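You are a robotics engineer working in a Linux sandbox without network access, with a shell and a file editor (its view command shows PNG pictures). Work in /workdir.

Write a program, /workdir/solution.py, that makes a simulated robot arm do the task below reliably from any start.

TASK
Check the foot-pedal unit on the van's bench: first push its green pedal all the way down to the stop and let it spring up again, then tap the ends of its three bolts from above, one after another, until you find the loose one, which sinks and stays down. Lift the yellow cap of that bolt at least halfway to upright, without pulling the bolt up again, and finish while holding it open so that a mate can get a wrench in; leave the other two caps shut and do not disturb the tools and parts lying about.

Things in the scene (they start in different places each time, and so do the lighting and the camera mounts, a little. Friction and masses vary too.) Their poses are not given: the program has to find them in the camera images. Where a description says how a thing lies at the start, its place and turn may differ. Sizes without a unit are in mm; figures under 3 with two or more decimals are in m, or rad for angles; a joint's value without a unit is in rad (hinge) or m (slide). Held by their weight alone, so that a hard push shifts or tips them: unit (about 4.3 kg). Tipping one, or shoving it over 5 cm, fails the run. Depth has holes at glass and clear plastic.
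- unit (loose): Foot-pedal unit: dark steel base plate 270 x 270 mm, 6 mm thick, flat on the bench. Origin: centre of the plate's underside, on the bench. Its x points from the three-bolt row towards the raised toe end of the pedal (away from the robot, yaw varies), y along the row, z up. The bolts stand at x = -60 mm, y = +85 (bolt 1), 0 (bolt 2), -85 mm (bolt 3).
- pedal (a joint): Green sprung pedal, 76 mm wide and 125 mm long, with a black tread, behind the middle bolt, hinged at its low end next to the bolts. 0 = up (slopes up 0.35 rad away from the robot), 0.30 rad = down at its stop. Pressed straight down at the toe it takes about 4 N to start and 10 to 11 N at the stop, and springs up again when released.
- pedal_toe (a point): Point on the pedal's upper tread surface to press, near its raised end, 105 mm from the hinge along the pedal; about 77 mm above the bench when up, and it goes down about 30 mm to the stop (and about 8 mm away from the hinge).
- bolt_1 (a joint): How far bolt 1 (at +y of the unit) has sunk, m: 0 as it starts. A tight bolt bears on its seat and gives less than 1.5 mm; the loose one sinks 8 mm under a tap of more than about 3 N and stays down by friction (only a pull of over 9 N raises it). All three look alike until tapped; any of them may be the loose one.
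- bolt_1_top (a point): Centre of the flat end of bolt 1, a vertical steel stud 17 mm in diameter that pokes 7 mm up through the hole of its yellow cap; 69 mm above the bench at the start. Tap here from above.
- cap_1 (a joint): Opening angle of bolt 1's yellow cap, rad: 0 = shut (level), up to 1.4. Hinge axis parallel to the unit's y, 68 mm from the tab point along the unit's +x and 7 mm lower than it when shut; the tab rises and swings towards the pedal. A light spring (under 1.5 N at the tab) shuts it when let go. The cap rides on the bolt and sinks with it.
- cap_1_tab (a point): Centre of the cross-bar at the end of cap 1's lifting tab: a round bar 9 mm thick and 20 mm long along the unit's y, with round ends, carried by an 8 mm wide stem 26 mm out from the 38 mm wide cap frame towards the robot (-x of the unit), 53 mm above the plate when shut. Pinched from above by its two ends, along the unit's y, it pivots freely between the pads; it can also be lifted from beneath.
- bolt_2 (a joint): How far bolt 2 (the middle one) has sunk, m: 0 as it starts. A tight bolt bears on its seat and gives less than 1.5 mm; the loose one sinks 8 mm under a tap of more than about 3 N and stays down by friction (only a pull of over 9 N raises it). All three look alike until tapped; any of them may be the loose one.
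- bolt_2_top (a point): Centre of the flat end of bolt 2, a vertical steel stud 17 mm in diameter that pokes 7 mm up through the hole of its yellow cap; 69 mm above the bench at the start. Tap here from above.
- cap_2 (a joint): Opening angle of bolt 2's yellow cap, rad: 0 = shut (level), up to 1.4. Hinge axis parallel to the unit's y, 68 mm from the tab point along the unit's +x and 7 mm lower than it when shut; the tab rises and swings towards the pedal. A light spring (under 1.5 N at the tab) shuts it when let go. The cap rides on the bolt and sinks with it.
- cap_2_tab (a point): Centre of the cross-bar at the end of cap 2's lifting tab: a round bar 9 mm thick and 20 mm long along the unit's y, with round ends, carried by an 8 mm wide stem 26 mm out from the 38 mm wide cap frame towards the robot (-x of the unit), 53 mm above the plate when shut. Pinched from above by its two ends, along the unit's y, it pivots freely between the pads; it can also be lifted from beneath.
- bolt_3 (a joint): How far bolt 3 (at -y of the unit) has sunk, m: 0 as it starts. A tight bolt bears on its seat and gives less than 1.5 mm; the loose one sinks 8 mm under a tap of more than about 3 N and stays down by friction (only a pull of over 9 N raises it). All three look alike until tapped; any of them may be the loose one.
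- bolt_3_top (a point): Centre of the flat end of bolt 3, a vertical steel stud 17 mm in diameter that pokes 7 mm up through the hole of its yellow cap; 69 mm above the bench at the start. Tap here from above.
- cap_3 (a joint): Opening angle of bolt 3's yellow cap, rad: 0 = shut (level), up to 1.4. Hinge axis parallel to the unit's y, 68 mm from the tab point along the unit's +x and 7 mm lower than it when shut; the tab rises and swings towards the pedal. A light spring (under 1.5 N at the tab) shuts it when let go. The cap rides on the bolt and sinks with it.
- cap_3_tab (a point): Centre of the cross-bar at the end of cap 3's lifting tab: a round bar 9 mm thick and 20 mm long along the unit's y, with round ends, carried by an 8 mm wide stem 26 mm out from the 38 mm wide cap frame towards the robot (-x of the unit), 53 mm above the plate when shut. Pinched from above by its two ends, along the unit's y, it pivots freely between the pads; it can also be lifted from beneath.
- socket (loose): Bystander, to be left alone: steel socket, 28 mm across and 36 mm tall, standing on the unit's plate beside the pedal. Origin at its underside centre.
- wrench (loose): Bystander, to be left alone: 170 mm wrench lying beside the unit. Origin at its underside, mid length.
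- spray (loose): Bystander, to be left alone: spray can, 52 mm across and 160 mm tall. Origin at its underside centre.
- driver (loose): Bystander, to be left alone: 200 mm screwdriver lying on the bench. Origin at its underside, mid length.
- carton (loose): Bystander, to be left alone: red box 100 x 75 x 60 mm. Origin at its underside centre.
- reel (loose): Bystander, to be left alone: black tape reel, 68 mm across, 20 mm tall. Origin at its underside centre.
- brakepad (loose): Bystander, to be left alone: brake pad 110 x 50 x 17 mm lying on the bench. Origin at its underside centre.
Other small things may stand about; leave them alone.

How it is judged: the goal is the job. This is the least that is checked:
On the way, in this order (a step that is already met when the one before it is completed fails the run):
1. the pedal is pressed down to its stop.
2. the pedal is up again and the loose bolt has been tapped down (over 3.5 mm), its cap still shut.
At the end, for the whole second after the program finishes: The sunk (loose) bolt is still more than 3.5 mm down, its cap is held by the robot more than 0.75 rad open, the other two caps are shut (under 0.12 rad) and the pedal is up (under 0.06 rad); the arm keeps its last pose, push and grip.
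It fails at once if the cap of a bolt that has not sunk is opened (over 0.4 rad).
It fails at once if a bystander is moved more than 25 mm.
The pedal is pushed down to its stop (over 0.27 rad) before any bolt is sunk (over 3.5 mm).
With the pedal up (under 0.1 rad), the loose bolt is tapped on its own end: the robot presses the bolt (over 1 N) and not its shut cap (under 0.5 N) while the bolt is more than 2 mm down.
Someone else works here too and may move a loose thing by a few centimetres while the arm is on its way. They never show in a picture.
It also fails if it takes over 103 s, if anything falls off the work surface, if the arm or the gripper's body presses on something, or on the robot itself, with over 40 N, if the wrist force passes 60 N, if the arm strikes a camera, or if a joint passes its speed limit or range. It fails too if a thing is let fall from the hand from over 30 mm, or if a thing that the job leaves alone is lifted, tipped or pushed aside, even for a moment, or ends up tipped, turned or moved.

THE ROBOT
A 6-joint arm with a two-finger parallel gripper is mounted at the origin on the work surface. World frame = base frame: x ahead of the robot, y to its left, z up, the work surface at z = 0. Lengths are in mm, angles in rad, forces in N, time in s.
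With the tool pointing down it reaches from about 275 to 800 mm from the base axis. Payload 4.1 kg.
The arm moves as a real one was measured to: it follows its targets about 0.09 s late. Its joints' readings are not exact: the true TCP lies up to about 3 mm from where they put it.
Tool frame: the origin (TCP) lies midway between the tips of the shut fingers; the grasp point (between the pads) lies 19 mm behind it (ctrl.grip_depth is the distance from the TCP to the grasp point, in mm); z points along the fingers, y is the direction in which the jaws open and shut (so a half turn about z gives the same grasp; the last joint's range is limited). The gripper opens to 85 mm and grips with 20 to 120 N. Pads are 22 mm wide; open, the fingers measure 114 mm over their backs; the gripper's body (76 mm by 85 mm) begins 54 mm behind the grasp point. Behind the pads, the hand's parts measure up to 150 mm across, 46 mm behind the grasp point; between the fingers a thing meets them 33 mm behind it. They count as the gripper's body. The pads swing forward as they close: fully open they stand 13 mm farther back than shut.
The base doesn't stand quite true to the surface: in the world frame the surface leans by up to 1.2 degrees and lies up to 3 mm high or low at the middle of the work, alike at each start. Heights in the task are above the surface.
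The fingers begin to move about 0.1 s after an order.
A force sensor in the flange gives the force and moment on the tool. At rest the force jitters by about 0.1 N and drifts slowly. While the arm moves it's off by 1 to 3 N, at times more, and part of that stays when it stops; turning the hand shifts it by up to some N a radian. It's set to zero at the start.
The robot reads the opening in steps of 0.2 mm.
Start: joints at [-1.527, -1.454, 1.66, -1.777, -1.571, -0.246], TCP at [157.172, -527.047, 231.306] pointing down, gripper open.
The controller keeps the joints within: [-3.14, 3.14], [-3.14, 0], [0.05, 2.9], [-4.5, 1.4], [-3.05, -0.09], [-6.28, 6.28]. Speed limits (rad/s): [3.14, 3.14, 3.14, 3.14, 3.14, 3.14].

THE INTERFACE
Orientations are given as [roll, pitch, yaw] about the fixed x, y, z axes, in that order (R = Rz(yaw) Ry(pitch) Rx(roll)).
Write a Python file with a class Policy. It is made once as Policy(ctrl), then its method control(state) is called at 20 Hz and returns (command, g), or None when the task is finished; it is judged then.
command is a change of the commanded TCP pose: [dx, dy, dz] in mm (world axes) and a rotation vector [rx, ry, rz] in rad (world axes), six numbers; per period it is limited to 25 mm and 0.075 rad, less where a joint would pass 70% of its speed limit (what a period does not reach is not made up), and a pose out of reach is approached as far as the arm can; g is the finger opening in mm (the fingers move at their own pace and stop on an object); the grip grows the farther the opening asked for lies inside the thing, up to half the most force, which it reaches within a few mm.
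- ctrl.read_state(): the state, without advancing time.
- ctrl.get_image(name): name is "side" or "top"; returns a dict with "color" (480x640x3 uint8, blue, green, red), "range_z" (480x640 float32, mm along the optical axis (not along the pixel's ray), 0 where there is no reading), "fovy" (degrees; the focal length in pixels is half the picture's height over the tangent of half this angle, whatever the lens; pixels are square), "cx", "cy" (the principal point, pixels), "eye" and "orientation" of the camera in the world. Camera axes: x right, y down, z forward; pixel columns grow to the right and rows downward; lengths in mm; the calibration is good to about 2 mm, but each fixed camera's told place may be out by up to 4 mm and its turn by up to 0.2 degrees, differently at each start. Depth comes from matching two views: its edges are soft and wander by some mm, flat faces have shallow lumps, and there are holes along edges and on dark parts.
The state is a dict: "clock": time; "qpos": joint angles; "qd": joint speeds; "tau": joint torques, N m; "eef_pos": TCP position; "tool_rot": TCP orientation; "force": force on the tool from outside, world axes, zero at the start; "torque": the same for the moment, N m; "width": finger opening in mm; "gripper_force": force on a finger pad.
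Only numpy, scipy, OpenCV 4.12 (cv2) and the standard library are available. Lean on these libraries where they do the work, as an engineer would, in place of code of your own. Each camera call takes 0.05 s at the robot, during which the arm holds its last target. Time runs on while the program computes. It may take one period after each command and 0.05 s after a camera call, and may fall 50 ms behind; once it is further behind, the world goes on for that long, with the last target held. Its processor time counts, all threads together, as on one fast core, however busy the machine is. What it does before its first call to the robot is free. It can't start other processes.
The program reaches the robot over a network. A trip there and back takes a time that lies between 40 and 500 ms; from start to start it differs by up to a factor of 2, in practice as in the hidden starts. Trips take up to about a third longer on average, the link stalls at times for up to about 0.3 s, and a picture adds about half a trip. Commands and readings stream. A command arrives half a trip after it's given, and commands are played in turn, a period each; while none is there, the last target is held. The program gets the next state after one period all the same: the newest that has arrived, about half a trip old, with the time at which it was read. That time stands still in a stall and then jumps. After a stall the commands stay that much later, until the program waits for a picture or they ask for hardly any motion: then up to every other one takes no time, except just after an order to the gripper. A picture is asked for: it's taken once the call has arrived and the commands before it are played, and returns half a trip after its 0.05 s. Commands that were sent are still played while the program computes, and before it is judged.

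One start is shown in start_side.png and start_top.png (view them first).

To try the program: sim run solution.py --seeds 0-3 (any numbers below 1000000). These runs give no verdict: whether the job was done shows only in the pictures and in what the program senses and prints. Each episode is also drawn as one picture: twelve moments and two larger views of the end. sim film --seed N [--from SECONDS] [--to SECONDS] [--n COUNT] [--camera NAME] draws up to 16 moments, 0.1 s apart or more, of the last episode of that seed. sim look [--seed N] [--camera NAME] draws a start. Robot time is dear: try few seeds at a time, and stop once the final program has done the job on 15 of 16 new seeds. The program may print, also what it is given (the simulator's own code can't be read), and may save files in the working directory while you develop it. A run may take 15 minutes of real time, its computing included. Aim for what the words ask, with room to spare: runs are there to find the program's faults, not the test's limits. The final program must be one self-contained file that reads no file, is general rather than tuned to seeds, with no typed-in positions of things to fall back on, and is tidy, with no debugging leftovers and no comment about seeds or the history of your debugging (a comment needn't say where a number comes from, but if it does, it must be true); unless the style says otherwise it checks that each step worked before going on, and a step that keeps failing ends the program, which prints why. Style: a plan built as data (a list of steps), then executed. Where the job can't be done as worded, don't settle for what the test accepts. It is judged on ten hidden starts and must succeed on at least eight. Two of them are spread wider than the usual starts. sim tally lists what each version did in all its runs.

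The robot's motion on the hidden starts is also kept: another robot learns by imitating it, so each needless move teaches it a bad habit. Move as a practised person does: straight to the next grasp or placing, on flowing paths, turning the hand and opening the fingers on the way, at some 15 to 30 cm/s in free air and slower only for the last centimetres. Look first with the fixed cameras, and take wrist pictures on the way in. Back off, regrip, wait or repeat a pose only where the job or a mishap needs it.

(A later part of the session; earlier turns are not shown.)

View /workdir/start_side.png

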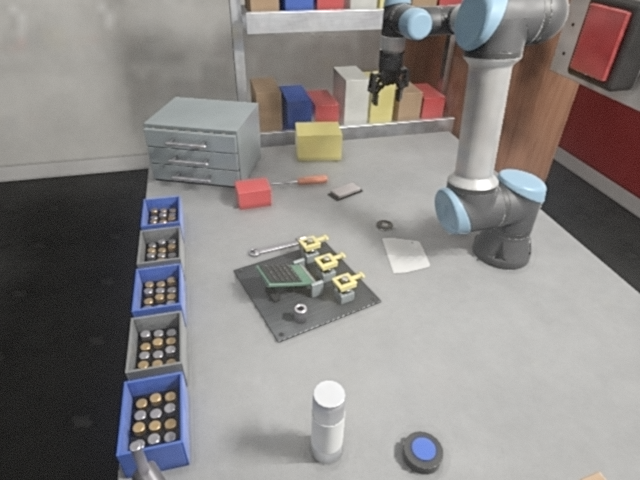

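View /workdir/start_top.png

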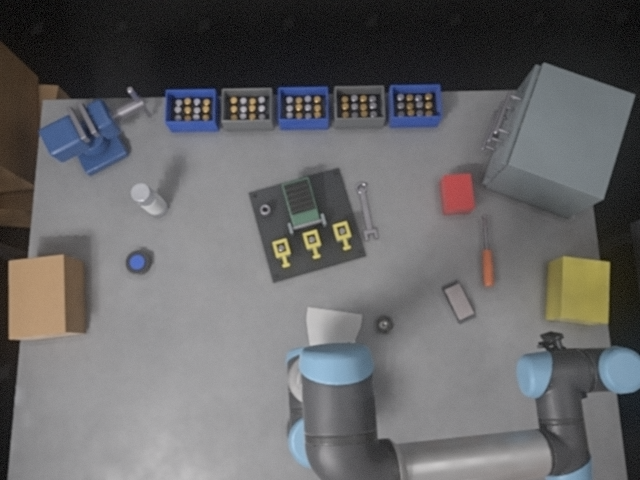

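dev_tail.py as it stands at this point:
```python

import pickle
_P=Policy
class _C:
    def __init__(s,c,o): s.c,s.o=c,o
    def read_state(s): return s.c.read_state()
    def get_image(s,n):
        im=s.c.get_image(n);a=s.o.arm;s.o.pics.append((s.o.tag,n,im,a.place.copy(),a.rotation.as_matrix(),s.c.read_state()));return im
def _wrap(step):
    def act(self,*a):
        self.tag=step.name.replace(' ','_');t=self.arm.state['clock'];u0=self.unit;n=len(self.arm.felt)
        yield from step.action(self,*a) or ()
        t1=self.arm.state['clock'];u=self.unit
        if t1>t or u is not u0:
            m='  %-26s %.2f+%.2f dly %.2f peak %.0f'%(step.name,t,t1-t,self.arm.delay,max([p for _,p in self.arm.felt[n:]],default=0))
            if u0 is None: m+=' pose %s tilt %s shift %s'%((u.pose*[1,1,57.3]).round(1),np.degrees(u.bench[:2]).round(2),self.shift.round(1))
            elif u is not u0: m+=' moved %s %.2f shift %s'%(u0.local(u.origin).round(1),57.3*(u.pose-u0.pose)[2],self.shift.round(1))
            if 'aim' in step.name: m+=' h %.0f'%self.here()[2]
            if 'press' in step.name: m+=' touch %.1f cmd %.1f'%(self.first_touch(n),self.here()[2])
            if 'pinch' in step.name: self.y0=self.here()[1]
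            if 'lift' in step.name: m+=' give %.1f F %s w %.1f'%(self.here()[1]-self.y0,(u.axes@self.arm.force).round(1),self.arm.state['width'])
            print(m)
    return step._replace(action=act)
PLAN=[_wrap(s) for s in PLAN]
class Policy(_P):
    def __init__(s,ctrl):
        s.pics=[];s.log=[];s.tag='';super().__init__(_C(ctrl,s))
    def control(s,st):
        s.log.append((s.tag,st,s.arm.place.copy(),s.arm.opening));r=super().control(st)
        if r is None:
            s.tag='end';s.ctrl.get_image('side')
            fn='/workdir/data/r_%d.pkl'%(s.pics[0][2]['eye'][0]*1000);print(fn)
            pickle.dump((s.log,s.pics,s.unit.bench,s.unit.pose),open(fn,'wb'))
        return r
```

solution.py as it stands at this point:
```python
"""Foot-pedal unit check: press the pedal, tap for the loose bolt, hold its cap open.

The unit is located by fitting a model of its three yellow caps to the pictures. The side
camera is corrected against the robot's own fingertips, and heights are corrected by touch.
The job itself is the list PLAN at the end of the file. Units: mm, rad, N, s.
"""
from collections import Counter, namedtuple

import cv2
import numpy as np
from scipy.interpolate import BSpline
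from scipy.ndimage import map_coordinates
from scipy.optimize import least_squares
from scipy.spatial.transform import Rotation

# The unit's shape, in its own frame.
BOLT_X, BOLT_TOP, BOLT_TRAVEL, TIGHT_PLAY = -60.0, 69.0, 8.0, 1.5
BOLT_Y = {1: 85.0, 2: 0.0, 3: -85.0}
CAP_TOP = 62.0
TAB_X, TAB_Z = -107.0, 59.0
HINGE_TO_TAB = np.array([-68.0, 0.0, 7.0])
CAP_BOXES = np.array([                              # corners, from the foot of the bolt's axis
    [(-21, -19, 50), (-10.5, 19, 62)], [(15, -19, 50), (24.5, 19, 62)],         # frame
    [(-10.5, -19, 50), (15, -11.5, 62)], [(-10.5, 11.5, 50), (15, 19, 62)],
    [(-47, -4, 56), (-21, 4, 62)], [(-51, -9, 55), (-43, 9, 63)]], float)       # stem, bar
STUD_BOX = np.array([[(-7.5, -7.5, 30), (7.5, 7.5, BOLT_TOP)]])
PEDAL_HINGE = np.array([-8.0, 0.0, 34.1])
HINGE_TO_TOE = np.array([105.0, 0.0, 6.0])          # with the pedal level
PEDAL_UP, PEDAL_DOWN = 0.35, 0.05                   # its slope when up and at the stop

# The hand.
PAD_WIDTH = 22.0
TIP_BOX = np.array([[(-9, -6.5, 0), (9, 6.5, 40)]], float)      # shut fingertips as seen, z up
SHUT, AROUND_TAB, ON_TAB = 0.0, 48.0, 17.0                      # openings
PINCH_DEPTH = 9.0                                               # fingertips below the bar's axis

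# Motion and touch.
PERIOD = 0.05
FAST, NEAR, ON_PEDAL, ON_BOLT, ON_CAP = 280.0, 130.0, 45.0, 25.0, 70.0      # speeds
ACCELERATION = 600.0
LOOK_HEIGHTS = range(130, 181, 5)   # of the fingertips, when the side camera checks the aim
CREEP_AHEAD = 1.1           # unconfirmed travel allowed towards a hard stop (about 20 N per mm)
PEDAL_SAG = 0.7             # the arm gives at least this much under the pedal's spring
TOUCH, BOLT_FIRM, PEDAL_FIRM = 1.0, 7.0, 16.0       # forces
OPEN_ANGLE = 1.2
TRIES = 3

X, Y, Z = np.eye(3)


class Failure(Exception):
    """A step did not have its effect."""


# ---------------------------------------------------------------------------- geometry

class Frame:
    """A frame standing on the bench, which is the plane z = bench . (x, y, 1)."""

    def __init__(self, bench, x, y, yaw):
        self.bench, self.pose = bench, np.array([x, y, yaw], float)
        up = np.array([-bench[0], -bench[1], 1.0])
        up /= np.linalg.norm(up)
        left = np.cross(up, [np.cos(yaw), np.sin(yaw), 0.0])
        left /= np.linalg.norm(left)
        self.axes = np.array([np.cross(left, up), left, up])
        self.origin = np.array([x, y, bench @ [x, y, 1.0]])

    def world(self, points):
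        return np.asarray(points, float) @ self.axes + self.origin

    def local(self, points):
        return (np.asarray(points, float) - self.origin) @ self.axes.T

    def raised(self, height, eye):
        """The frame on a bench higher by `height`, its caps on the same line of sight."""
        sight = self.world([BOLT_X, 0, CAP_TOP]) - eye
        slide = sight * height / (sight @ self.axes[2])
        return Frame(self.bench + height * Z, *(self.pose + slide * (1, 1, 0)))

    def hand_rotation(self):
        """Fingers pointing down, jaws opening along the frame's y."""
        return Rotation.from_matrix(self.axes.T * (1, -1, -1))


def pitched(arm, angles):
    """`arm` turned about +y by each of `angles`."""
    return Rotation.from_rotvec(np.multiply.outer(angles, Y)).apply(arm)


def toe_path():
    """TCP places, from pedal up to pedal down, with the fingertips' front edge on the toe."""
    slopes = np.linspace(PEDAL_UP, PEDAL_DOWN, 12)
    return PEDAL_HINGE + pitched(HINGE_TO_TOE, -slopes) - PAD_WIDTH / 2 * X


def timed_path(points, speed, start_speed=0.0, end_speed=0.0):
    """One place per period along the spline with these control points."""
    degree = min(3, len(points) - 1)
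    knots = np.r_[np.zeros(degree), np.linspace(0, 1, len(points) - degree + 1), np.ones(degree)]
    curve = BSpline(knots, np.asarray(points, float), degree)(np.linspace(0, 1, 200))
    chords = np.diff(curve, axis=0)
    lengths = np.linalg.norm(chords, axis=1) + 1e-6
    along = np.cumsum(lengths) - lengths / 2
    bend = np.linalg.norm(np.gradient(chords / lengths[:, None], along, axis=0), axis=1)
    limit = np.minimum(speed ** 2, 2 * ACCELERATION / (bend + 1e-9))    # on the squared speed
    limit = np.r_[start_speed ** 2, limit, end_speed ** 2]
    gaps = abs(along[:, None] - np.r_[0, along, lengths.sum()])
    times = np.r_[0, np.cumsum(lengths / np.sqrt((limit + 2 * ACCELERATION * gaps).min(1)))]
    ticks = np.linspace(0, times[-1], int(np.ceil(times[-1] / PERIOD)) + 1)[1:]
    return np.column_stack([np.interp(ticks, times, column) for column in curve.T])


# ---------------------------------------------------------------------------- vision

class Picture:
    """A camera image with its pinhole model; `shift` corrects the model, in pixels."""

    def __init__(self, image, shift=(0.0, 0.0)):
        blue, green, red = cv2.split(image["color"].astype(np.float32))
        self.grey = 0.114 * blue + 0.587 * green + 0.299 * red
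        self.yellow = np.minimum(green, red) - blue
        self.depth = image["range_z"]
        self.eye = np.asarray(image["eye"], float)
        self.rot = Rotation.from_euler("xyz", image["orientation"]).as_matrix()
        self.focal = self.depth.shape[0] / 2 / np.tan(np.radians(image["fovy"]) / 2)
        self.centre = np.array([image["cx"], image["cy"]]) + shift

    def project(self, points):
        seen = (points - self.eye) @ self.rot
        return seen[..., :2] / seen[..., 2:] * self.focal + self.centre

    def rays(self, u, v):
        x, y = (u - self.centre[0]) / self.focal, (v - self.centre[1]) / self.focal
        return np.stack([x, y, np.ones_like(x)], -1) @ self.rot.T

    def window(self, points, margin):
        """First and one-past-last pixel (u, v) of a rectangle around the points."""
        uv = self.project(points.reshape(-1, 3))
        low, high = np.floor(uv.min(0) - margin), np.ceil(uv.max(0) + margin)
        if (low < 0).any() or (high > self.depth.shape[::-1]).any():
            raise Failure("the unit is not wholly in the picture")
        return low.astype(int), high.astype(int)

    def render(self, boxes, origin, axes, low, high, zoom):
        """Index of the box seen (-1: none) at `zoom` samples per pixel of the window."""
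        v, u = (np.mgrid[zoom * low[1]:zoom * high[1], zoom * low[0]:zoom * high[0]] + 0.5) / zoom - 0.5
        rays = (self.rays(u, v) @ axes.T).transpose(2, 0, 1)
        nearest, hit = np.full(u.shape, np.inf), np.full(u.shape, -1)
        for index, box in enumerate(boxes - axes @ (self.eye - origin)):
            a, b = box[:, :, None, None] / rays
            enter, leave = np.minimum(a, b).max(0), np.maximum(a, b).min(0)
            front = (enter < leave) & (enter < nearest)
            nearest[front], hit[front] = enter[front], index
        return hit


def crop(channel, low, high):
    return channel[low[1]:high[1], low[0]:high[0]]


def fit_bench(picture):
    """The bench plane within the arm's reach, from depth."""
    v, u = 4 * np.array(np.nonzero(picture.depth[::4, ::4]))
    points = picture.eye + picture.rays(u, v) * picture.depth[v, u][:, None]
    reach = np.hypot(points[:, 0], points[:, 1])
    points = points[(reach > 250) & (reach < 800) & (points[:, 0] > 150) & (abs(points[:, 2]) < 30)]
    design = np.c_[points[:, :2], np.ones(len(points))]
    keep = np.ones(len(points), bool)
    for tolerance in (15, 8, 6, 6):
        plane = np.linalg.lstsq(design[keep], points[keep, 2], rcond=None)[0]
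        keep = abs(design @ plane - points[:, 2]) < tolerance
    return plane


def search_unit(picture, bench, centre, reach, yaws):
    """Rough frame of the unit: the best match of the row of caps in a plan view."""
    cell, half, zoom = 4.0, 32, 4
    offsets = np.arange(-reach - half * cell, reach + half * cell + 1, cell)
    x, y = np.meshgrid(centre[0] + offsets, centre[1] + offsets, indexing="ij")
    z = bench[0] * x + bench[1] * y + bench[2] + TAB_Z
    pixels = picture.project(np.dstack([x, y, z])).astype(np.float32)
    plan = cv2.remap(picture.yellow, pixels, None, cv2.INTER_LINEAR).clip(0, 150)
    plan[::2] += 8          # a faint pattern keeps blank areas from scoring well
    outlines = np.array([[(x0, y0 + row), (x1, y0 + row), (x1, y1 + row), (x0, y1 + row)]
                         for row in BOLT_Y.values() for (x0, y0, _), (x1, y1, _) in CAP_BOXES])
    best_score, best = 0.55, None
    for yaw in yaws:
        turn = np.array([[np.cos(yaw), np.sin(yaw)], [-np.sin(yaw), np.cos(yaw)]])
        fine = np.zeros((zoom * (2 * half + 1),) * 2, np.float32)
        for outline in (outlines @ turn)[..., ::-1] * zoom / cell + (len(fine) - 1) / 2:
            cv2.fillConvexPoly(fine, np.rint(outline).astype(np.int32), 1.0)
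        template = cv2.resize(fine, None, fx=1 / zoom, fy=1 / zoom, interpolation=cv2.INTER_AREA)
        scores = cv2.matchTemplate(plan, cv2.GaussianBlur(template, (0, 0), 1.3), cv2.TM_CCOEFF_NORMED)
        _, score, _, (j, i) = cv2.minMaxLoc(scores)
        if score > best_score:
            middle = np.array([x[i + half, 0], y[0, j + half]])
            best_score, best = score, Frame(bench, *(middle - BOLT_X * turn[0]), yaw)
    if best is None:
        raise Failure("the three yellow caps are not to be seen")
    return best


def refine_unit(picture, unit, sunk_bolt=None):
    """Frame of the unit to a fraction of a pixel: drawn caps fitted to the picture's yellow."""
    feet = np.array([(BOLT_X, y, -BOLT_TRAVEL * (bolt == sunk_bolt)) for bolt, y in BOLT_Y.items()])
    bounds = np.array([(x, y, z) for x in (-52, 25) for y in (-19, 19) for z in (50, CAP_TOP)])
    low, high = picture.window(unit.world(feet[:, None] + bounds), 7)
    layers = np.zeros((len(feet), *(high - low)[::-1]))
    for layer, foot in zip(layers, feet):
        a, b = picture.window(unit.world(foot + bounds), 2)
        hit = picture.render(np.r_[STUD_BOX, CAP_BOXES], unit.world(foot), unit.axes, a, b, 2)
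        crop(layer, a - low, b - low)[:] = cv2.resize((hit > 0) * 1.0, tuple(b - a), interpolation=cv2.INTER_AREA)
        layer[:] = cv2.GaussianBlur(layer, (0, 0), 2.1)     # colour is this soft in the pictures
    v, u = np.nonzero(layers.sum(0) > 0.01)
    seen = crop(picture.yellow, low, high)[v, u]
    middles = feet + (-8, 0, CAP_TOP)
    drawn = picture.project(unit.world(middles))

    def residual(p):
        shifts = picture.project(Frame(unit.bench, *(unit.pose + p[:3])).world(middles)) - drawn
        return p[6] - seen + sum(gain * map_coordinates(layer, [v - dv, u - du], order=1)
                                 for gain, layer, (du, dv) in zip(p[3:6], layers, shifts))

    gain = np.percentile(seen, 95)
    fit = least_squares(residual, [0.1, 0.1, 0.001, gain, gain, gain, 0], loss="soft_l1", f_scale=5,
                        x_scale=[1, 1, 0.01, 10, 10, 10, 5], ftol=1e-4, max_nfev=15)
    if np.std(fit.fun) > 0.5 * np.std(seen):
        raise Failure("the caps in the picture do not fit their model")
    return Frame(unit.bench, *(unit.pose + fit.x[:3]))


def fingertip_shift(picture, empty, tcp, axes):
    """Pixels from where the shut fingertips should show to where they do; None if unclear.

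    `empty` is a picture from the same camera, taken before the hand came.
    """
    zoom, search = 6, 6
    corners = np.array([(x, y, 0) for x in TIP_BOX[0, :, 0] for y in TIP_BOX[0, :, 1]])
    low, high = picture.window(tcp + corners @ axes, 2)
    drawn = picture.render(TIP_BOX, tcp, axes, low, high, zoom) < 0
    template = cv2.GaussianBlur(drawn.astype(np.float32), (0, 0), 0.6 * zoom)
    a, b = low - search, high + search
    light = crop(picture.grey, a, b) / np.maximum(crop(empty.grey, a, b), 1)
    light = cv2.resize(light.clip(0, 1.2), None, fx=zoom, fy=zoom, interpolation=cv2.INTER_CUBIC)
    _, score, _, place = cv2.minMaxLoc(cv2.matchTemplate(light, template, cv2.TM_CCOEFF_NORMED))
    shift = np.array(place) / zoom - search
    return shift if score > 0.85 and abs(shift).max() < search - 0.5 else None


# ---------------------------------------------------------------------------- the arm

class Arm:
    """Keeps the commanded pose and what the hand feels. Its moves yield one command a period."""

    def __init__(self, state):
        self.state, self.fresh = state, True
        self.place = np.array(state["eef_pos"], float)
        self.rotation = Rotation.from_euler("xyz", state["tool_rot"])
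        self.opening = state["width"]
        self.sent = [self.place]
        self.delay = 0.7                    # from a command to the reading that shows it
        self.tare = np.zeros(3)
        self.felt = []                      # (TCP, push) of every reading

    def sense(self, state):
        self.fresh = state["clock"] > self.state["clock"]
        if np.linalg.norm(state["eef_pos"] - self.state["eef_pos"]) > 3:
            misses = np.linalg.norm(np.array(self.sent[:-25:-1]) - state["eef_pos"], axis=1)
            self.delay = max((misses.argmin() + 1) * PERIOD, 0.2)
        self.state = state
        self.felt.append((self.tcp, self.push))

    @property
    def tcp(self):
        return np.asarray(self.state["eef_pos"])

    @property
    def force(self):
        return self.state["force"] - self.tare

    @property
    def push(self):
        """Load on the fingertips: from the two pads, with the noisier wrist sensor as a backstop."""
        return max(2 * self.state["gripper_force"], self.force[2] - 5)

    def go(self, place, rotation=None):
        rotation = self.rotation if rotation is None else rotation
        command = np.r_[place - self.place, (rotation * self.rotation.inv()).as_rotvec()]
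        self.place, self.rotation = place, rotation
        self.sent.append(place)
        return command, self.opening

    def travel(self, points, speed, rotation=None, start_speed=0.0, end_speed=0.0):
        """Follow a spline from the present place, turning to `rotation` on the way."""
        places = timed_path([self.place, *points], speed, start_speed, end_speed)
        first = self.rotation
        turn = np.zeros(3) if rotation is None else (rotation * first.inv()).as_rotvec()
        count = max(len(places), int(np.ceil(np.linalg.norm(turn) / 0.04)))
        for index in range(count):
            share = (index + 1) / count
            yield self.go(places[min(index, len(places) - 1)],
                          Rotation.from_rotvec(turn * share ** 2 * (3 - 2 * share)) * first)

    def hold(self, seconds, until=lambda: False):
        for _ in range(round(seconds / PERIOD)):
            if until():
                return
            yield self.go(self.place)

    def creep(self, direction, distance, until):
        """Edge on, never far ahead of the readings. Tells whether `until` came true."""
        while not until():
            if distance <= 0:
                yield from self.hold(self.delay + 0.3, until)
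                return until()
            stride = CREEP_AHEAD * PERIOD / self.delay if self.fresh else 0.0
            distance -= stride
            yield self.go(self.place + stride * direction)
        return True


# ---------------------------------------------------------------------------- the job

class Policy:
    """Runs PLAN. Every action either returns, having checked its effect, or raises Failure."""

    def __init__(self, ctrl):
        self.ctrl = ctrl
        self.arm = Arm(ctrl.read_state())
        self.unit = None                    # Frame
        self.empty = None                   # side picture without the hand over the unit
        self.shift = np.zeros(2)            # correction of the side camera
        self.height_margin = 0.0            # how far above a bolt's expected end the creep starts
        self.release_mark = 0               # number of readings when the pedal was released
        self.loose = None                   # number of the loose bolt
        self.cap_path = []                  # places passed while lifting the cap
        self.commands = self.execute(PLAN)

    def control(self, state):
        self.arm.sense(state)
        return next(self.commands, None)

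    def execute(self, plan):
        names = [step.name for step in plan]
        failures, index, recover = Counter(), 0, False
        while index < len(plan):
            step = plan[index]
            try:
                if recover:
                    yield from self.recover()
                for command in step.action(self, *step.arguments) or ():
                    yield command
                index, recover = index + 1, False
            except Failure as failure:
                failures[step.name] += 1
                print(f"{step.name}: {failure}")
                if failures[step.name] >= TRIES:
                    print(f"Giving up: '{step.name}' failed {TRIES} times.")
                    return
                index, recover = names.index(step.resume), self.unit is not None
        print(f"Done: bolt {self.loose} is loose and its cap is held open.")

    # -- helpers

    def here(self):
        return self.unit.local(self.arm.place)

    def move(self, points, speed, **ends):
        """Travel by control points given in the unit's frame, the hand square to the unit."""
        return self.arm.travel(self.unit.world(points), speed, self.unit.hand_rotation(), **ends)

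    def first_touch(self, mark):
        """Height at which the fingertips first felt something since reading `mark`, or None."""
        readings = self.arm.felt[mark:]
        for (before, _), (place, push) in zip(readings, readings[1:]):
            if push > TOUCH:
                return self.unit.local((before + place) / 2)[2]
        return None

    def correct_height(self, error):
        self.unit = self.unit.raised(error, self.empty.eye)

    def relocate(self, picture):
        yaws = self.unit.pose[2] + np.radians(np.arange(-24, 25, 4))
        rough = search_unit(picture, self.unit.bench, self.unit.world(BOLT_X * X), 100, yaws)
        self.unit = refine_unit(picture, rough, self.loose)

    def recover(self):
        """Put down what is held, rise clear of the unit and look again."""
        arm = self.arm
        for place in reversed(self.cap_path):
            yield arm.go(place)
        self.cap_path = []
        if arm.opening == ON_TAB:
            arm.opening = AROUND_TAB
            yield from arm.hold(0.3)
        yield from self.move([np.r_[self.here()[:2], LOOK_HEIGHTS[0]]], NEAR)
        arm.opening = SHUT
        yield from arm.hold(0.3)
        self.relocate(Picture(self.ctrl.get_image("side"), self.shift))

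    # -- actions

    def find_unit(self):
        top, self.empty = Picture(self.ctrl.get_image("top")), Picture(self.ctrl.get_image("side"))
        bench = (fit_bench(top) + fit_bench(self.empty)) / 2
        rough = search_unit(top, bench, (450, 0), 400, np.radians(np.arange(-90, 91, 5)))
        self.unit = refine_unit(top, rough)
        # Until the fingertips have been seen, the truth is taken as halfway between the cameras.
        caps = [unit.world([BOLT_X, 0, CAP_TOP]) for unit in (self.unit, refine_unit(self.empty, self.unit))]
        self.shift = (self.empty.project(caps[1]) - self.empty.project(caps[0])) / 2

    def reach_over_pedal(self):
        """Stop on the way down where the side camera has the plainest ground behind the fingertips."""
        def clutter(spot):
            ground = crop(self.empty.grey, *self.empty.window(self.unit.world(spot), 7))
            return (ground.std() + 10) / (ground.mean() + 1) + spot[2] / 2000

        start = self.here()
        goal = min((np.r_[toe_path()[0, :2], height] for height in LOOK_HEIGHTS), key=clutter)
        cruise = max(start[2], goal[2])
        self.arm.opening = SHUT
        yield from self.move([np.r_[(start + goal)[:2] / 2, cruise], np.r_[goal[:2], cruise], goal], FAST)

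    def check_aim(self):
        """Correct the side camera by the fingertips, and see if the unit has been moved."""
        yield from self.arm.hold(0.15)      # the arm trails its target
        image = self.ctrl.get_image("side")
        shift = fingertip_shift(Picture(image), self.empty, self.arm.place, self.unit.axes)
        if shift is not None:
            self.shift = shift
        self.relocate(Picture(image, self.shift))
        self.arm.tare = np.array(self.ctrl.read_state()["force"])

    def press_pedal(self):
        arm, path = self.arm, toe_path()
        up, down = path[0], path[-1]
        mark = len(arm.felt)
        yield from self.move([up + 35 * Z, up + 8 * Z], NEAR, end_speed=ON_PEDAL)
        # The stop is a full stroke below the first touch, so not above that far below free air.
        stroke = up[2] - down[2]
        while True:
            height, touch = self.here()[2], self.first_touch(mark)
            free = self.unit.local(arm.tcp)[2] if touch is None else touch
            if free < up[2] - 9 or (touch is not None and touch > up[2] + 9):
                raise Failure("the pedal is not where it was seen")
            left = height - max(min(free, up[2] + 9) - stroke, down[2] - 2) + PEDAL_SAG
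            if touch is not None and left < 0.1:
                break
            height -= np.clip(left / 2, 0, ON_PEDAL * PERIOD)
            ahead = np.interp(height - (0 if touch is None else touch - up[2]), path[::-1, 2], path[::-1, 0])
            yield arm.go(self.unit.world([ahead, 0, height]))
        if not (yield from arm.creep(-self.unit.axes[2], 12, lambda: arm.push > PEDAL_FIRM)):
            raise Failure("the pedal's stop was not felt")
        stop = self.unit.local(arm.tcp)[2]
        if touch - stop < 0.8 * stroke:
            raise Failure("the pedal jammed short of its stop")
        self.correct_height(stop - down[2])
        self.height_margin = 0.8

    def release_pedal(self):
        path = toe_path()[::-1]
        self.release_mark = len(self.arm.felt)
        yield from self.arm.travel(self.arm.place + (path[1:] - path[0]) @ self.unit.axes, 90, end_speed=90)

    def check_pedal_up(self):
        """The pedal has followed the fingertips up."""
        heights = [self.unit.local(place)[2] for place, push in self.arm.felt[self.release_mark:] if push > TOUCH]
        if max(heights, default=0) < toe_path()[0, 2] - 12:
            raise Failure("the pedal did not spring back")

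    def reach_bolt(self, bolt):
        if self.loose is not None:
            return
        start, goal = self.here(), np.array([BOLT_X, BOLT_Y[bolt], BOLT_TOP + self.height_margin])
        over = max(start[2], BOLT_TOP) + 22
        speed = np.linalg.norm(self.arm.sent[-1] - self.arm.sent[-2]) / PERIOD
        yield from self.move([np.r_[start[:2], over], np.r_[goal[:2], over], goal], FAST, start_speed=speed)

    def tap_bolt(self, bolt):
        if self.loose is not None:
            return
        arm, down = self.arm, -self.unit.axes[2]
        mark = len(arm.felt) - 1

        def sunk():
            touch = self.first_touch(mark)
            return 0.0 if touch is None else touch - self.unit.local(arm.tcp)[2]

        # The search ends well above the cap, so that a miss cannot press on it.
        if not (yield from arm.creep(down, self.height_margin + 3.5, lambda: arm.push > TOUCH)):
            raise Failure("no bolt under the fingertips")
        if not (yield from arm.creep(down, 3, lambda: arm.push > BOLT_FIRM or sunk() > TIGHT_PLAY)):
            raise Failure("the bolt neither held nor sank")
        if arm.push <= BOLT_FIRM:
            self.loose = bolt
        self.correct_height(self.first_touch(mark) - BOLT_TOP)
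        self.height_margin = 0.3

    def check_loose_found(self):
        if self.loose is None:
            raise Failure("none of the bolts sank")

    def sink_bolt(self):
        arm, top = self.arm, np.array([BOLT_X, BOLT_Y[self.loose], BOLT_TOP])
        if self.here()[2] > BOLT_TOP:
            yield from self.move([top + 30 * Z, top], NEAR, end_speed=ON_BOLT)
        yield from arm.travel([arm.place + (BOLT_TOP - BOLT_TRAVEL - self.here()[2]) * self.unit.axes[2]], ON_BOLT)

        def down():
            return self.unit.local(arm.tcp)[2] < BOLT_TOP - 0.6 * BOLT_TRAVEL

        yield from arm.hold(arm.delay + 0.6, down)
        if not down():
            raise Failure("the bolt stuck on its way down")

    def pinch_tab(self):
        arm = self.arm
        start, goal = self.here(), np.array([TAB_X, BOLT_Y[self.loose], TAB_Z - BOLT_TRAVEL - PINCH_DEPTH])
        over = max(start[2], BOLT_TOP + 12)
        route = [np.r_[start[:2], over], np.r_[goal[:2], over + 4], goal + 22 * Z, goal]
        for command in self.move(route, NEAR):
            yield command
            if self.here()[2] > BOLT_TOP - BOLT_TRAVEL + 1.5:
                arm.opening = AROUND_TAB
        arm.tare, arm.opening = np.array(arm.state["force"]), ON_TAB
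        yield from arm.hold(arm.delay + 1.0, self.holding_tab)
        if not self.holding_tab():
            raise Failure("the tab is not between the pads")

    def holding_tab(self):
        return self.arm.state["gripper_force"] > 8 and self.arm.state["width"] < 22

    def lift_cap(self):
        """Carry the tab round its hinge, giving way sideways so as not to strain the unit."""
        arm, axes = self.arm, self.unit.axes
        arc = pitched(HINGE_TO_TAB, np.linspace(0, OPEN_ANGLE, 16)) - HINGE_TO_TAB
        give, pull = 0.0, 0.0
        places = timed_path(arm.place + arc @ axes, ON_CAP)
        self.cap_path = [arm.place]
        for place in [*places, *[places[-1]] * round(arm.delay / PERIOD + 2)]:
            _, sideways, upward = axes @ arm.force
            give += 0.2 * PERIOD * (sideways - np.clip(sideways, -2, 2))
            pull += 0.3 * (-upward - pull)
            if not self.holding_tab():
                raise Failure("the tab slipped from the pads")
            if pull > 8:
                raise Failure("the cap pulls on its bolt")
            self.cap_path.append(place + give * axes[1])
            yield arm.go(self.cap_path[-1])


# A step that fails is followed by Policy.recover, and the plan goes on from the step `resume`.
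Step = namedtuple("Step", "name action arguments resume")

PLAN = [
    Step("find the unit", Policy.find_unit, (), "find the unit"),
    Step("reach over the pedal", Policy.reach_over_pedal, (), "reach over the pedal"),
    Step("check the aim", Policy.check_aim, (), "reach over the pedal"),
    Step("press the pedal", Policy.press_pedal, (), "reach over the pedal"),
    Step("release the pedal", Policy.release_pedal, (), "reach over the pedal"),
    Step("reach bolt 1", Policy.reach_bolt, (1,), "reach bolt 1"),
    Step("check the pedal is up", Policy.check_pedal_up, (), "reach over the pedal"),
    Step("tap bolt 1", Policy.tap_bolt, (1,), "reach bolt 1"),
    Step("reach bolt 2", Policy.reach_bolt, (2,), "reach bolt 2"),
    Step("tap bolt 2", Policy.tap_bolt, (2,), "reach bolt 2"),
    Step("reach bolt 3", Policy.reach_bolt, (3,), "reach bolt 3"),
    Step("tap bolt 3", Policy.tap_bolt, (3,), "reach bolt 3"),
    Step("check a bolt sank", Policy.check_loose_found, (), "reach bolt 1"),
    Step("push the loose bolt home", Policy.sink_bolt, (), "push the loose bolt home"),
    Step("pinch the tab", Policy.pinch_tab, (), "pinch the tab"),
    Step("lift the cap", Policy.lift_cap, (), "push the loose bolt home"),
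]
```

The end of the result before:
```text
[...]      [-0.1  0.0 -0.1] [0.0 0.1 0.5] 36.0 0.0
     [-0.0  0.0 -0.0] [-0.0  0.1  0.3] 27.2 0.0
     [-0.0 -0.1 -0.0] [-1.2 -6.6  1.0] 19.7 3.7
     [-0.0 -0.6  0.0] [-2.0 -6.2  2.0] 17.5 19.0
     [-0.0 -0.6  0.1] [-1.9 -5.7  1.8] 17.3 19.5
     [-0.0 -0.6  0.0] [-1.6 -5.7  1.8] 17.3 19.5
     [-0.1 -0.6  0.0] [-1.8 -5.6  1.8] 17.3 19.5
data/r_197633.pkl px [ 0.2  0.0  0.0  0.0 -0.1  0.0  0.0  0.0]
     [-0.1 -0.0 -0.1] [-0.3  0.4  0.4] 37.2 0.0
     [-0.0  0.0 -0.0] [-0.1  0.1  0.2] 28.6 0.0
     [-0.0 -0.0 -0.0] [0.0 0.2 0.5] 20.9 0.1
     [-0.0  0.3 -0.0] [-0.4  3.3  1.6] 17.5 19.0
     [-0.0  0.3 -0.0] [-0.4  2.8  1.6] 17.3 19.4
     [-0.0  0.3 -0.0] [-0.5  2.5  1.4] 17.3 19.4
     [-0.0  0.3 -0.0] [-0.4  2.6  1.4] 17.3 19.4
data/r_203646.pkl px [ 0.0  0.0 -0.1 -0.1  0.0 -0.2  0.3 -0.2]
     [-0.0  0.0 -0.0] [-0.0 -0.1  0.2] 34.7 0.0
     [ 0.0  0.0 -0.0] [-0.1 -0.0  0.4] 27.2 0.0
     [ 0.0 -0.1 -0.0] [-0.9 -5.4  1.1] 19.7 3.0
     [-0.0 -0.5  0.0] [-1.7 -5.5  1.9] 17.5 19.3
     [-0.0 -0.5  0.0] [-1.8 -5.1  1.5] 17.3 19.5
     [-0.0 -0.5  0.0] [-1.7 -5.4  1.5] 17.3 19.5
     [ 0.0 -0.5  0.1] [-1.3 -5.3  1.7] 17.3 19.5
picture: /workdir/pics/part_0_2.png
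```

```bash
cd /workdir; python3 - <<'E'
s=open('solution.py').read()
def rep(a,b):
    global s
    assert s.count(a)==1,a
    s=s.replace(a,b)
head=s[:s.index("# ---------------------------------------------------------------------------- the arm")]
s=head
rep('''SHUT, AROUND_TAB''','''HAND_BOXES = np.array([[(-16, -20, 0), (16, 20, 40)], [(-22, -62, 40), (22, 62, 130)],
                       [(-48, -48, 70), (48, 48, 350)]], float)  # room that the shut hand takes
SHUT, AROUND_TAB''')
rep("# The unit's shape, in its own frame.","BENCH_LEVEL = 3.0           # the bench lies at most this far above or below z = 0\n\n# The unit's shape, in its own frame.")
rep("PEDAL_SAG = 0.7 ","PEDAL_DOUBT = 12.0          # the pedal is felt for this far above and below its expected height\nPEDAL_SAG = 0.7 ")
rep("FAST, NEAR, ON_PEDAL, ON_BOLT, ON_CAP = 280.0, 130.0, 45.0, 25.0, 70.0      # speeds","FAST, NEAR = 280.0, 150.0                                       # speeds in free air\nON_PEDAL, OFF_PEDAL, ON_BOLT, ON_CAP = 45.0, 90.0, 25.0, 70.0   # speeds in contact")
rep("        self.depth = image","        self.green = green - (red + blue) / 2\n        self.depth = image")
rep('''def refine_unit(picture, unit, sunk_bolt=None):
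    """Frame of the unit to a fraction of a pixel: drawn caps fitted to the picture's yellow."""''','''def refine_unit(picture, unit, tcp, sunk_bolt):
    """Frame of the unit to a fraction of a pixel: drawn caps fitted to the picture's yellow."""''')
rep('''    v, u = np.nonzero(layers.sum(0) > 0.01)
''','''    in_view = picture.render(HAND_BOXES, tcp, unit.axes, low, high, 1) < 0
    v, u = np.nonzero((layers.sum(0) > 0.01) & in_view)
    if len(v) < 300:
        raise Failure("the hand hides the caps")
''')
rep('''def fingertip_shift(''','''def pedal_unchanged(before, after, unit):
    """Whether the raised end of the pedal shows in the same place in both pictures."""
    search = 4
    end = PEDAL_HINGE + pitched(HINGE_TO_TOE, -PEDAL_UP) + [(x, y, x / 3) for x in (-25, 20) for y in (-38, 38)]
    low, high = before.window(unit.world(end), 2 * search)
    scores = cv2.matchTemplate(crop(after.green, low, high), crop(before.green, low + search, high - search),
                               cv2.TM_CCOEFF_NORMED)
    _, score, _, place = cv2.minMaxLoc(scores)
    return score > 0.6 and max(abs(np.array(place) - search)) <= 1


def fingertip_shift(''')
s+='''# ---------------------------------------------------------------------------- the arm

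class Arm:
    """Keeps the commanded pose and what the hand feels. Its moves yield one command a period."""

    def __init__(self, state):
        self.state, self.fresh = state, True
        self.place = np.array(state["eef_pos"], float)
        self.rotation = Rotation.from_euler("xyz", state["tool_rot"])
        self.opening = state["width"]
        self.sent = [self.place]
        self.delays = deque([0.7], maxlen=4)
        self.tare = np.zeros(3)
        self.felt = []                      # (TCP, push) of every reading

    def sense(self, state):
        """Take in a reading. During fast moves, also measure how far it trails the commands."""
        elapsed = state["clock"] - self.state["clock"]
        if elapsed < 1.5 * PERIOD and np.linalg.norm(state["eef_pos"] - self.tcp) > 3:
            misses = np.linalg.norm(np.array(self.sent[:-25:-1]) - state["eef_pos"], axis=1)
            self.delays.append((misses.argmin() + 1) * PERIOD)
        self.state, self.fresh = state, elapsed > 0
        self.felt.append((self.tcp, self.push))

    @property
    def delay(self):
        """Time from a command to the reading that shows it."""
        return max(0.25, *self.delays)

    @property
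    def tcp(self):
        return np.asarray(self.state["eef_pos"])

    @property
    def force(self):
        return self.state["force"] - self.tare

    @property
    def push(self):
        """Load on the fingertips: from the two pads, with the noisier wrist sensor as a backstop."""
        return max(2 * self.state["gripper_force"], self.force[2] - 8)

    def go(self, place, rotation=None):
        rotation = self.rotation if rotation is None else rotation
        command = np.r_[place - self.place, (rotation * self.rotation.inv()).as_rotvec()]
        self.place, self.rotation = place, rotation
        self.sent.append(place)
        return command, self.opening

    def travel(self, points, speed, rotation=None, start_speed=0.0, end_speed=0.0):
        """Follow a spline from the present place, turning to `rotation` on the way."""
        places = timed_path([self.place, *points], speed, start_speed, end_speed)
        first = self.rotation
        turn = np.zeros(3) if rotation is None else (rotation * first.inv()).as_rotvec()
        count = max(len(places), int(np.ceil(np.linalg.norm(turn) / 0.04)))
        for index in range(count):
            share = (index + 1) / count
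            yield self.go(places[min(index, len(places) - 1)],
                          Rotation.from_rotvec(turn * share ** 2 * (3 - 2 * share)) * first)

    def hold(self, seconds, until=lambda: False):
        """Keep still for at most `seconds`. Tells whether `until` came true."""
        for _ in range(round(seconds / PERIOD)):
            if until():
                break
            yield self.go(self.place)
        return until()

    def creep(self, frame, floor, until):
        """Edge down to the height `floor`, never far ahead of the readings. Tells whether `until` came true."""
        while not until():
            if frame.local(self.place)[2] <= floor:
                return (yield from self.hold(self.delay + 0.5, until))
            stride = CREEP_AHEAD * PERIOD / self.delay if self.fresh else 0.0
            yield self.go(self.place - stride * frame.axes[2])
        return True


# ---------------------------------------------------------------------------- the job

class Policy:
    """Executes PLAN. An action yields commands, if it needs any, and raises Failure if a check fails."""

    def __init__(self, ctrl):
        self.ctrl = ctrl
        self.arm = Arm(ctrl.read_state())
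        self.unit = None                    # Frame
        self.shift = np.zeros(2)            # correction of the side camera
        self.empty_view = None              # side picture before the hand came
        self.aim_view = None                # side picture in which the unit was last located
        self.last_view = None               # side picture with the loose bolt pushed home
        self.height_margin = 0.0            # how far above a bolt's expected end the creep starts
        self.release_mark = 0               # number of readings when the pedal was released
        self.loose = None                   # number of the loose bolt
        self.cap_path = []                  # places passed while lifting the cap
        self.commands = self.execute(PLAN)

    def control(self, state):
        self.arm.sense(state)
        return next(self.commands, None)

    def execute(self, plan):
        names = [step.name for step in plan]
        pending, failures = deque(plan), Counter()
        while pending:
            step = pending.popleft()
            try:
                yield from step.action(self, *step.arguments) or ()
            except Failure as failure:
                print(f"{step.name}: {failure}")
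                failures[step.name] += 1
                if failures[step.name] >= TRIES:
                    print(f"Giving up: '{step.name}' failed {TRIES} times.")
                    return
                recovery = [part._replace(resume=step.resume) for part in RECOVERY if self.unit is not None]
                pending = deque(recovery + plan[names.index(step.resume):])
        print(f"Done: bolt {self.loose} is loose and its cap is held open.")

    # -- helpers

    def here(self):
        """The commanded TCP in the unit's frame."""
        return self.unit.local(self.arm.place)

    def felt_height(self):
        return self.unit.local(self.arm.tcp)[2]

    def move(self, points, speed, **end_speeds):
        """Travel by control points given in the unit's frame, the hand square to the unit."""
        return self.arm.travel(self.unit.world(points), speed, self.unit.hand_rotation(), **end_speeds)

    def first_touch(self, mark):
        """Heights of the readings just before and after the first touch since reading `mark`, or None."""
        readings = self.arm.felt[mark - 2:]
        for (before, _), (after, push) in zip(readings, readings[1:]):
            if push > TOUCH:
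                return self.unit.local([before, after])[:, 2]
        return None

    def correct_height(self, error):
        self.unit = self.unit.raised(error, self.empty_view.eye)

    def relocate(self, picture, unit):
        yaws = unit.pose[2] + np.radians(np.arange(-24, 25, 4))
        rough = search_unit(picture, unit.bench, unit.world(BOLT_X * X), 64, yaws)
        return refine_unit(picture, rough, self.arm.place, self.loose)

    def holding_tab(self):
        return self.arm.state["gripper_force"] > 8 and 13 < self.arm.state["width"] < 22

    # -- actions

    def find_unit(self):
        top, side = Picture(self.ctrl.get_image("top")), Picture(self.ctrl.get_image("side"))
        bench = (fit_bench(top) + fit_bench(side)) / 2
        rough = search_unit(top, bench, (450, 0), 400, np.radians(np.arange(-90, 91, 5)))
        level = rough.origin[2]
        rough = rough.raised(np.clip(level, -BENCH_LEVEL, BENCH_LEVEL) - level, top.eye)
        from_top = refine_unit(top, rough, self.arm.place, None)
        from_side = self.relocate(side, from_top)
        # Until the fingertips have been seen, the truth is taken as halfway between the cameras.
        pixels = [side.project(unit.world([BOLT_X, 0, CAP_TOP])) for unit in (from_top, from_side)]
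        self.unit, self.empty_view, self.shift = from_top, side, (pixels[1] - pixels[0]) / 2

    def reach_over_pedal(self):
        """Stop on the way down where the side camera has the plainest ground behind the fingertips."""
        def clutter(spot):
            ground = crop(self.empty_view.grey, *self.empty_view.window(self.unit.world(spot), 7))
            return (ground.std() + 10) / (ground.mean() + 1) + spot[2] / 2000

        start = self.here()
        goal = min((np.r_[toe_path()[0, :2], height] for height in LOOK_HEIGHTS), key=clutter)
        cruise = max(start[2], goal[2])
        self.arm.opening = SHUT
        yield from self.move([np.r_[(start + goal)[:2] / 2, cruise], np.r_[goal[:2], cruise], goal], FAST)

    def check_aim(self):
        """Correct the side camera by the fingertips and locate the unit anew, as it may have been moved."""
        yield from self.arm.hold(0.15)      # the arm trails its target
        image = self.ctrl.get_image("side")
        shift = fingertip_shift(Picture(image), self.empty_view, self.arm.place, self.unit.axes)
        if shift is not None:
            self.shift = shift
        self.aim_view = Picture(image, self.shift)
        self.unit = self.relocate(self.aim_view, self.unit)
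        self.arm.sense(self.ctrl.read_state())
        self.arm.tare = np.array(self.arm.state["force"])

    def press_pedal(self):
        """Follow the toe's arc to just short of the stop, then feel for the stop."""
        arm, path = self.arm, toe_path()
        up, down = path[0], path[-1]
        stroke = up[2] - down[2]
        yield from self.move([up + 35 * Z, up + PEDAL_DOUBT * Z], NEAR, end_speed=ON_PEDAL)
        mark = len(arm.felt)
        while True:
            # `top` is as high as the toe can have been; the stop lies a full stroke below the toe.
            touch = self.first_touch(mark)
            top = self.felt_height() if touch is None else max(touch.mean(), touch[0] - 1.2)
            if top < up[2] - PEDAL_DOUBT or (touch is not None and touch[1] > up[2] + PEDAL_DOUBT):
                raise Failure("the pedal is not where it was seen")
            height = self.here()[2]
            left = height - max(min(top, up[2] + PEDAL_DOUBT) - stroke, down[2] - 2) + PEDAL_SAG
            if touch is not None and left < 0.2:
                break
            height -= np.clip(left / 2, 0, ON_PEDAL * PERIOD)
            yield arm.go(self.unit.world([np.interp(height, path[::-1, 2], path[::-1, 0]), 0, height]))
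        if not (yield from arm.creep(self.unit, down[2] - PEDAL_DOUBT, lambda: arm.push > PEDAL_FIRM)):
            raise Failure("the pedal's stop was not felt")
        if top - self.felt_height() < 0.85 * stroke:
            raise Failure("the pedal held short of its full stroke")
        self.correct_height(self.felt_height() - down[2])
        self.height_margin = 0.8

    def release_pedal(self):
        arm, path = self.arm, toe_path()[::-1]
        self.release_mark = len(arm.felt)
        yield from arm.travel(arm.place + (path[1:] - path[0]) @ self.unit.axes, OFF_PEDAL, end_speed=OFF_PEDAL)

    def check_pedal_up(self):
        """The pedal must have followed the fingertips up."""
        lowest_parting = toe_path()[0, 2] - 10
        for place, push in self.arm.felt[self.release_mark:]:
            x, _, z = self.unit.local(place)
            if push < TOUCH and x > PEDAL_HINGE[0] and z < lowest_parting:
                raise Failure("the pedal did not spring back")

    def reach_bolt(self, bolt):
        if self.loose is not None:
            return
        start, goal = self.here(), np.array([BOLT_X, BOLT_Y[bolt], BOLT_TOP + self.height_margin])
        over = max(start[2], BOLT_TOP + 22)
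        speed = np.linalg.norm(self.arm.sent[-1] - self.arm.sent[-2]) / PERIOD
        yield from self.move([np.r_[start[:2], over], np.r_[goal[:2], over], goal], FAST, start_speed=speed)

    def tap_bolt(self, bolt):
        """Press until the bolt either holds or sinks farther than a tight one can."""
        if self.loose is not None:
            return
        arm, unit = self.arm, self.unit

        def touching():
            return arm.push > TOUCH and np.linalg.norm(arm.tcp - arm.place) < 20

        # The search ends well above the cap, so that a miss cannot press on it.
        if not (yield from arm.creep(unit, (BOLT_TOP + CAP_TOP) / 2, touching)):
            raise Failure("no bolt under the fingertips")
        end = self.felt_height()
        if not (yield from arm.creep(unit, end - 3 * TIGHT_PLAY,
                                     lambda: arm.push > BOLT_FIRM or self.felt_height() < end - TIGHT_PLAY)):
            raise Failure("the bolt neither held nor sank")
        if not touching():
            raise Failure("the fingertips slid off the bolt")
        if arm.push <= BOLT_FIRM:
            self.loose = bolt
        self.correct_height(end - BOLT_TOP)
        self.height_margin = 0.3

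    def check_loose_found(self):
        if self.loose is None:
            raise Failure("none of the bolts sank")

    def sink_bolt(self):
        """Push the loose bolt to its seat, and take a picture while the readings catch up."""
        arm, top = self.arm, np.array([BOLT_X, BOLT_Y[self.loose], BOLT_TOP])
        if self.here()[2] > BOLT_TOP:
            yield from self.move([np.r_[top[:2], self.here()[2]], top + 30 * Z, top], NEAR)
        depth = self.here()[2] - (BOLT_TOP - BOLT_TRAVEL)
        yield from arm.travel([arm.place - depth * self.unit.axes[2]], ON_BOLT)
        self.last_view = Picture(self.ctrl.get_image("side"), self.shift)
        arm.sense(self.ctrl.read_state())
        if not (yield from arm.hold(1.0, lambda: self.felt_height() < BOLT_TOP - 0.7 * BOLT_TRAVEL)):
            raise Failure("the bolt stuck on its way down")

    def check_unit_stayed(self):
        if not pedal_unchanged(self.aim_view, self.last_view, self.unit):
            raise Failure("the unit has been moved")

    def pinch_tab(self):
        arm = self.arm
        start, goal = self.here(), np.array([TAB_X, BOLT_Y[self.loose], TAB_Z - BOLT_TRAVEL - PINCH_DEPTH])
        over = max(start[2], BOLT_TOP + 10)
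        route = [np.r_[start[:2], over], np.r_[goal[:2], over + 4], goal + 22 * Z, goal]
        for command in self.move(route, NEAR):
            yield command
            if self.here()[2] > BOLT_TOP - BOLT_TRAVEL + 1.5:
                arm.opening = AROUND_TAB
        arm.tare, arm.opening = np.array(arm.state["force"]), ON_TAB
        if not (yield from arm.hold(arm.delay + 1.0, self.holding_tab)):
            raise Failure("the tab is not between the pads")

    def lift_cap(self):
        """Carry the tab round its hinge, giving way sideways so as not to strain the unit."""
        arm, axes = self.arm, self.unit.axes
        arc = pitched(HINGE_TO_TAB, np.linspace(0, OPEN_ANGLE, 16)) - HINGE_TO_TAB
        places = timed_path(arm.place + arc @ axes, ON_CAP)
        catching_up = [places[-1]] * round(arm.delay / PERIOD + 2)
        self.cap_path, give, pull = [arm.place], 0.0, 0.0
        for place in [*places, *catching_up]:
            _, sideways, upward = axes @ arm.force
            give += 0.2 * PERIOD * (sideways - np.clip(sideways, -2, 2))
            pull += 0.3 * (-upward - pull)
            if not self.holding_tab():
                raise Failure("the tab slipped from the pads")
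            if pull > PULL_LIMIT:
                raise Failure("the cap pulls on its bolt")
            self.cap_path.append(place + give * axes[1])
            yield arm.go(self.cap_path[-1])

    def back_off(self):
        """Lower and let go of the tab, if it is held, and rise clear of the unit."""
        arm = self.arm
        while self.cap_path:
            yield arm.go(self.cap_path.pop())
        if arm.opening == ON_TAB:
            arm.opening = AROUND_TAB
            yield from arm.hold(0.3)
        if self.here()[2] < LOOK_HEIGHTS[0] - 20:
            yield from self.move([np.r_[self.here()[:2], LOOK_HEIGHTS[0]]], NEAR)


# After a failed step, RECOVERY is executed, and then PLAN from the step that `resume` names.
Step = namedtuple("Step", "name action arguments resume", defaults=((), None))

PLAN = [
    Step("find the unit", Policy.find_unit, resume="find the unit"),
    Step("reach over the pedal", Policy.reach_over_pedal, resume="press the pedal"),
    Step("check the aim", Policy.check_aim, resume="press the pedal"),
    Step("press the pedal", Policy.press_pedal, resume="press the pedal"),
    Step("release the pedal", Policy.release_pedal, resume="press the pedal"),
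    Step("reach bolt 1", Policy.reach_bolt, (1,), resume="reach bolt 1"),
    Step("check the pedal is up", Policy.check_pedal_up, resume="press the pedal"),
    Step("tap bolt 1", Policy.tap_bolt, (1,), resume="reach bolt 1"),
    Step("reach bolt 2", Policy.reach_bolt, (2,), resume="reach bolt 2"),
    Step("tap bolt 2", Policy.tap_bolt, (2,), resume="reach bolt 2"),
    Step("reach bolt 3", Policy.reach_bolt, (3,), resume="reach bolt 3"),
    Step("tap bolt 3", Policy.tap_bolt, (3,), resume="reach bolt 3"),
    Step("check a bolt sank", Policy.check_loose_found, resume="reach bolt 1"),
    Step("push the loose bolt home", Policy.sink_bolt, resume="push the loose bolt home"),
    Step("check the unit stayed", Policy.check_unit_stayed, resume="pinch the tab"),
    Step("pinch the tab", Policy.pinch_tab, resume="pinch the tab"),
    Step("lift the cap", Policy.lift_cap, resume="push the loose bolt home"),
]

RECOVERY = [
    Step("back off", Policy.back_off),
    Step("reach over the pedal", Policy.reach_over_pedal),
    Step("check the aim", Policy.check_aim),
]
'''
rep("from collections import Counter, namedtuple","from collections import Counter, deque, namedtuple")
rep("OPEN_ANGLE = 1.2","PULL_LIMIT = 8.0            # below the 9 N that would raise the bolt\nOPEN_ANGLE = 1.2")
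open('solution.py','w').write(s)
d=open('dev_tail.py').read()
d=d.replace("self.first_touch(n),","self.first_touch(n+2).mean(),").replace("PLAN=[_wrap(s) for s in PLAN]","PLAN=[_wrap(s) for s in PLAN];RECOVERY=[_wrap(s) for s in RECOVERY]")
open('dev_tail.py','w').write(d)
E
cat > t7.py <<'E'
from solution import *
import pickle,glob,time
rng=np.random.default_rng(0)
for fn in sorted(glob.glob('data/r_*')):
    log,pics,bench,pose=pickle.load(open(fn,'rb'));u=Frame(bench,*pose)
    A,B=Picture(pics[2][2]),Picture(pics[-1][2])
    r=[pedal_unchanged(A,B,u)]
    for d in((2,0),(0,2),(6,-5),(-14,3),(0,12)):
        im=dict(pics[-1][2]);im['color']=np.roll(im['color'],d,(0,1));r.append(pedal_unchanged(A,Picture(im),u))
    rel=[(round(u.local(st['eef_pos'])[2]),round(2*st['gripper_force'],1)) for t,st,c,g in log if t.startswith(('release','reach_bolt_1')) and 47<u.local(st['eef_pos'])[2]<78]
    print(fn,r,rel)
    # moved prior and a synthetic hand in front of the caps
    ref=refine_unit(A,u,pics[2][3],None);errs=[]
    for k in range(6):
        tcp=u.world([-60+rng.uniform(-40,60),0,0])+[0,0,0];c3=u.world([-60+rng.uniform(-50,70),-85,60]);ray=A.eye-c3;tcp=c3+ray/ray[2]*130-[0,0,rng.uniform(10,50)]
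        im=dict(pics[2][2]);hit=A.render(HAND_BOXES*[.85,.85,1],tcp,u.axes,np.array([0,0]),np.array([640,480]),1)>=0
        m=cv2.GaussianBlur(hit*1.,(0,0),1.5)[...,None];im['color']=(im['color']*(1-m)+40*m).astype(np.uint8);P=Picture(im)
        g=Frame(bench,*(pose+np.r_[rng.uniform(-35,35,2),rng.uniform(-.2,.2)]))
        try: v=refine_unit(P,search_unit(P,bench,g.world(BOLT_X*X),64,g.pose[2]+np.radians(np.arange(-24,25,4))),tcp,None);errs.append(round(float(np.linalg.norm(v.world([[-107,85,0],[-107,-85,0]])-ref.world([[-107,85,0],[-107,-85,0]]),axis=1).max()),1))
        except Failure as e: errs.append(str(e))
    print('   occluded errs',errs)
E
python3 t7.py
```

```text
data/r_164006.pkl [np.True_, np.False_, np.False_, np.False_, False, np.False_] [(50, 9.3), (53, 8.5), (57, 7.6), (61, 6.8), (65, 6.0), (69, 5.1), (73, 4.2), (76, 0.0)]
   occluded errs [0.7, 0.5, 1.2, 0.6, 0.3, 0.5]
data/r_167291.pkl [np.True_, np.False_, np.False_, np.False_, False, False] [(47, 9.8), (50, 9.1), (53, 8.5), (56, 7.8), (60, 6.9), (65, 5.8), (69, 4.9), (73, 4.1), (77, 0.0)]
   occluded errs [0.9, 0.3, 0.8, 0.3, 0.3, 0.1]
data/r_174708.pkl [np.True_, np.False_, np.False_, np.False_, False, False] [(49, 9.6), (52, 8.8), (56, 7.8), (59, 7.2), (63, 6.2), (67, 5.2), (71, 4.3), (74, 3.6)]
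   occluded errs [0.4, 0.3, 0.7, 0.5, 0.5, 0.4]
data/r_175598.pkl [np.True_, np.False_, np.False_, np.False_, False, False] [(49, 9.7), (53, 8.8), (56, 8.1), (59, 7.4), (64, 6.4), (68, 5.6), (72, 4.7), (75, 3.8)]
   occluded errs [0.9, 84.7, 0.1, 0.7, 0.9, 0.2]
data/r_197633.pkl [np.True_, np.False_, np.False_, np.False_, False, False] [(48, 10.1), (51, 9.4), (54, 8.7), (58, 7.7), (62, 6.9), (66, 6.0), (70, 5.2), (74, 4.3), (77, 0.0)]
   occluded errs [1.9, 0.4, 1.6, 1.5, 0.5, 1.5]
data/r_203646.pkl [np.True_, np.False_, np.False_, np.False_, False, False] [(49, 9.6), (53, 8.7), (56, 7.9), (60, 7.0), (64, 6.1), (68, 5.3), (72, 4.4), (76, 0.0)]
   occluded errs [0.5, 0.3, 0.5, 0.5, 0.2, 0.4]
```

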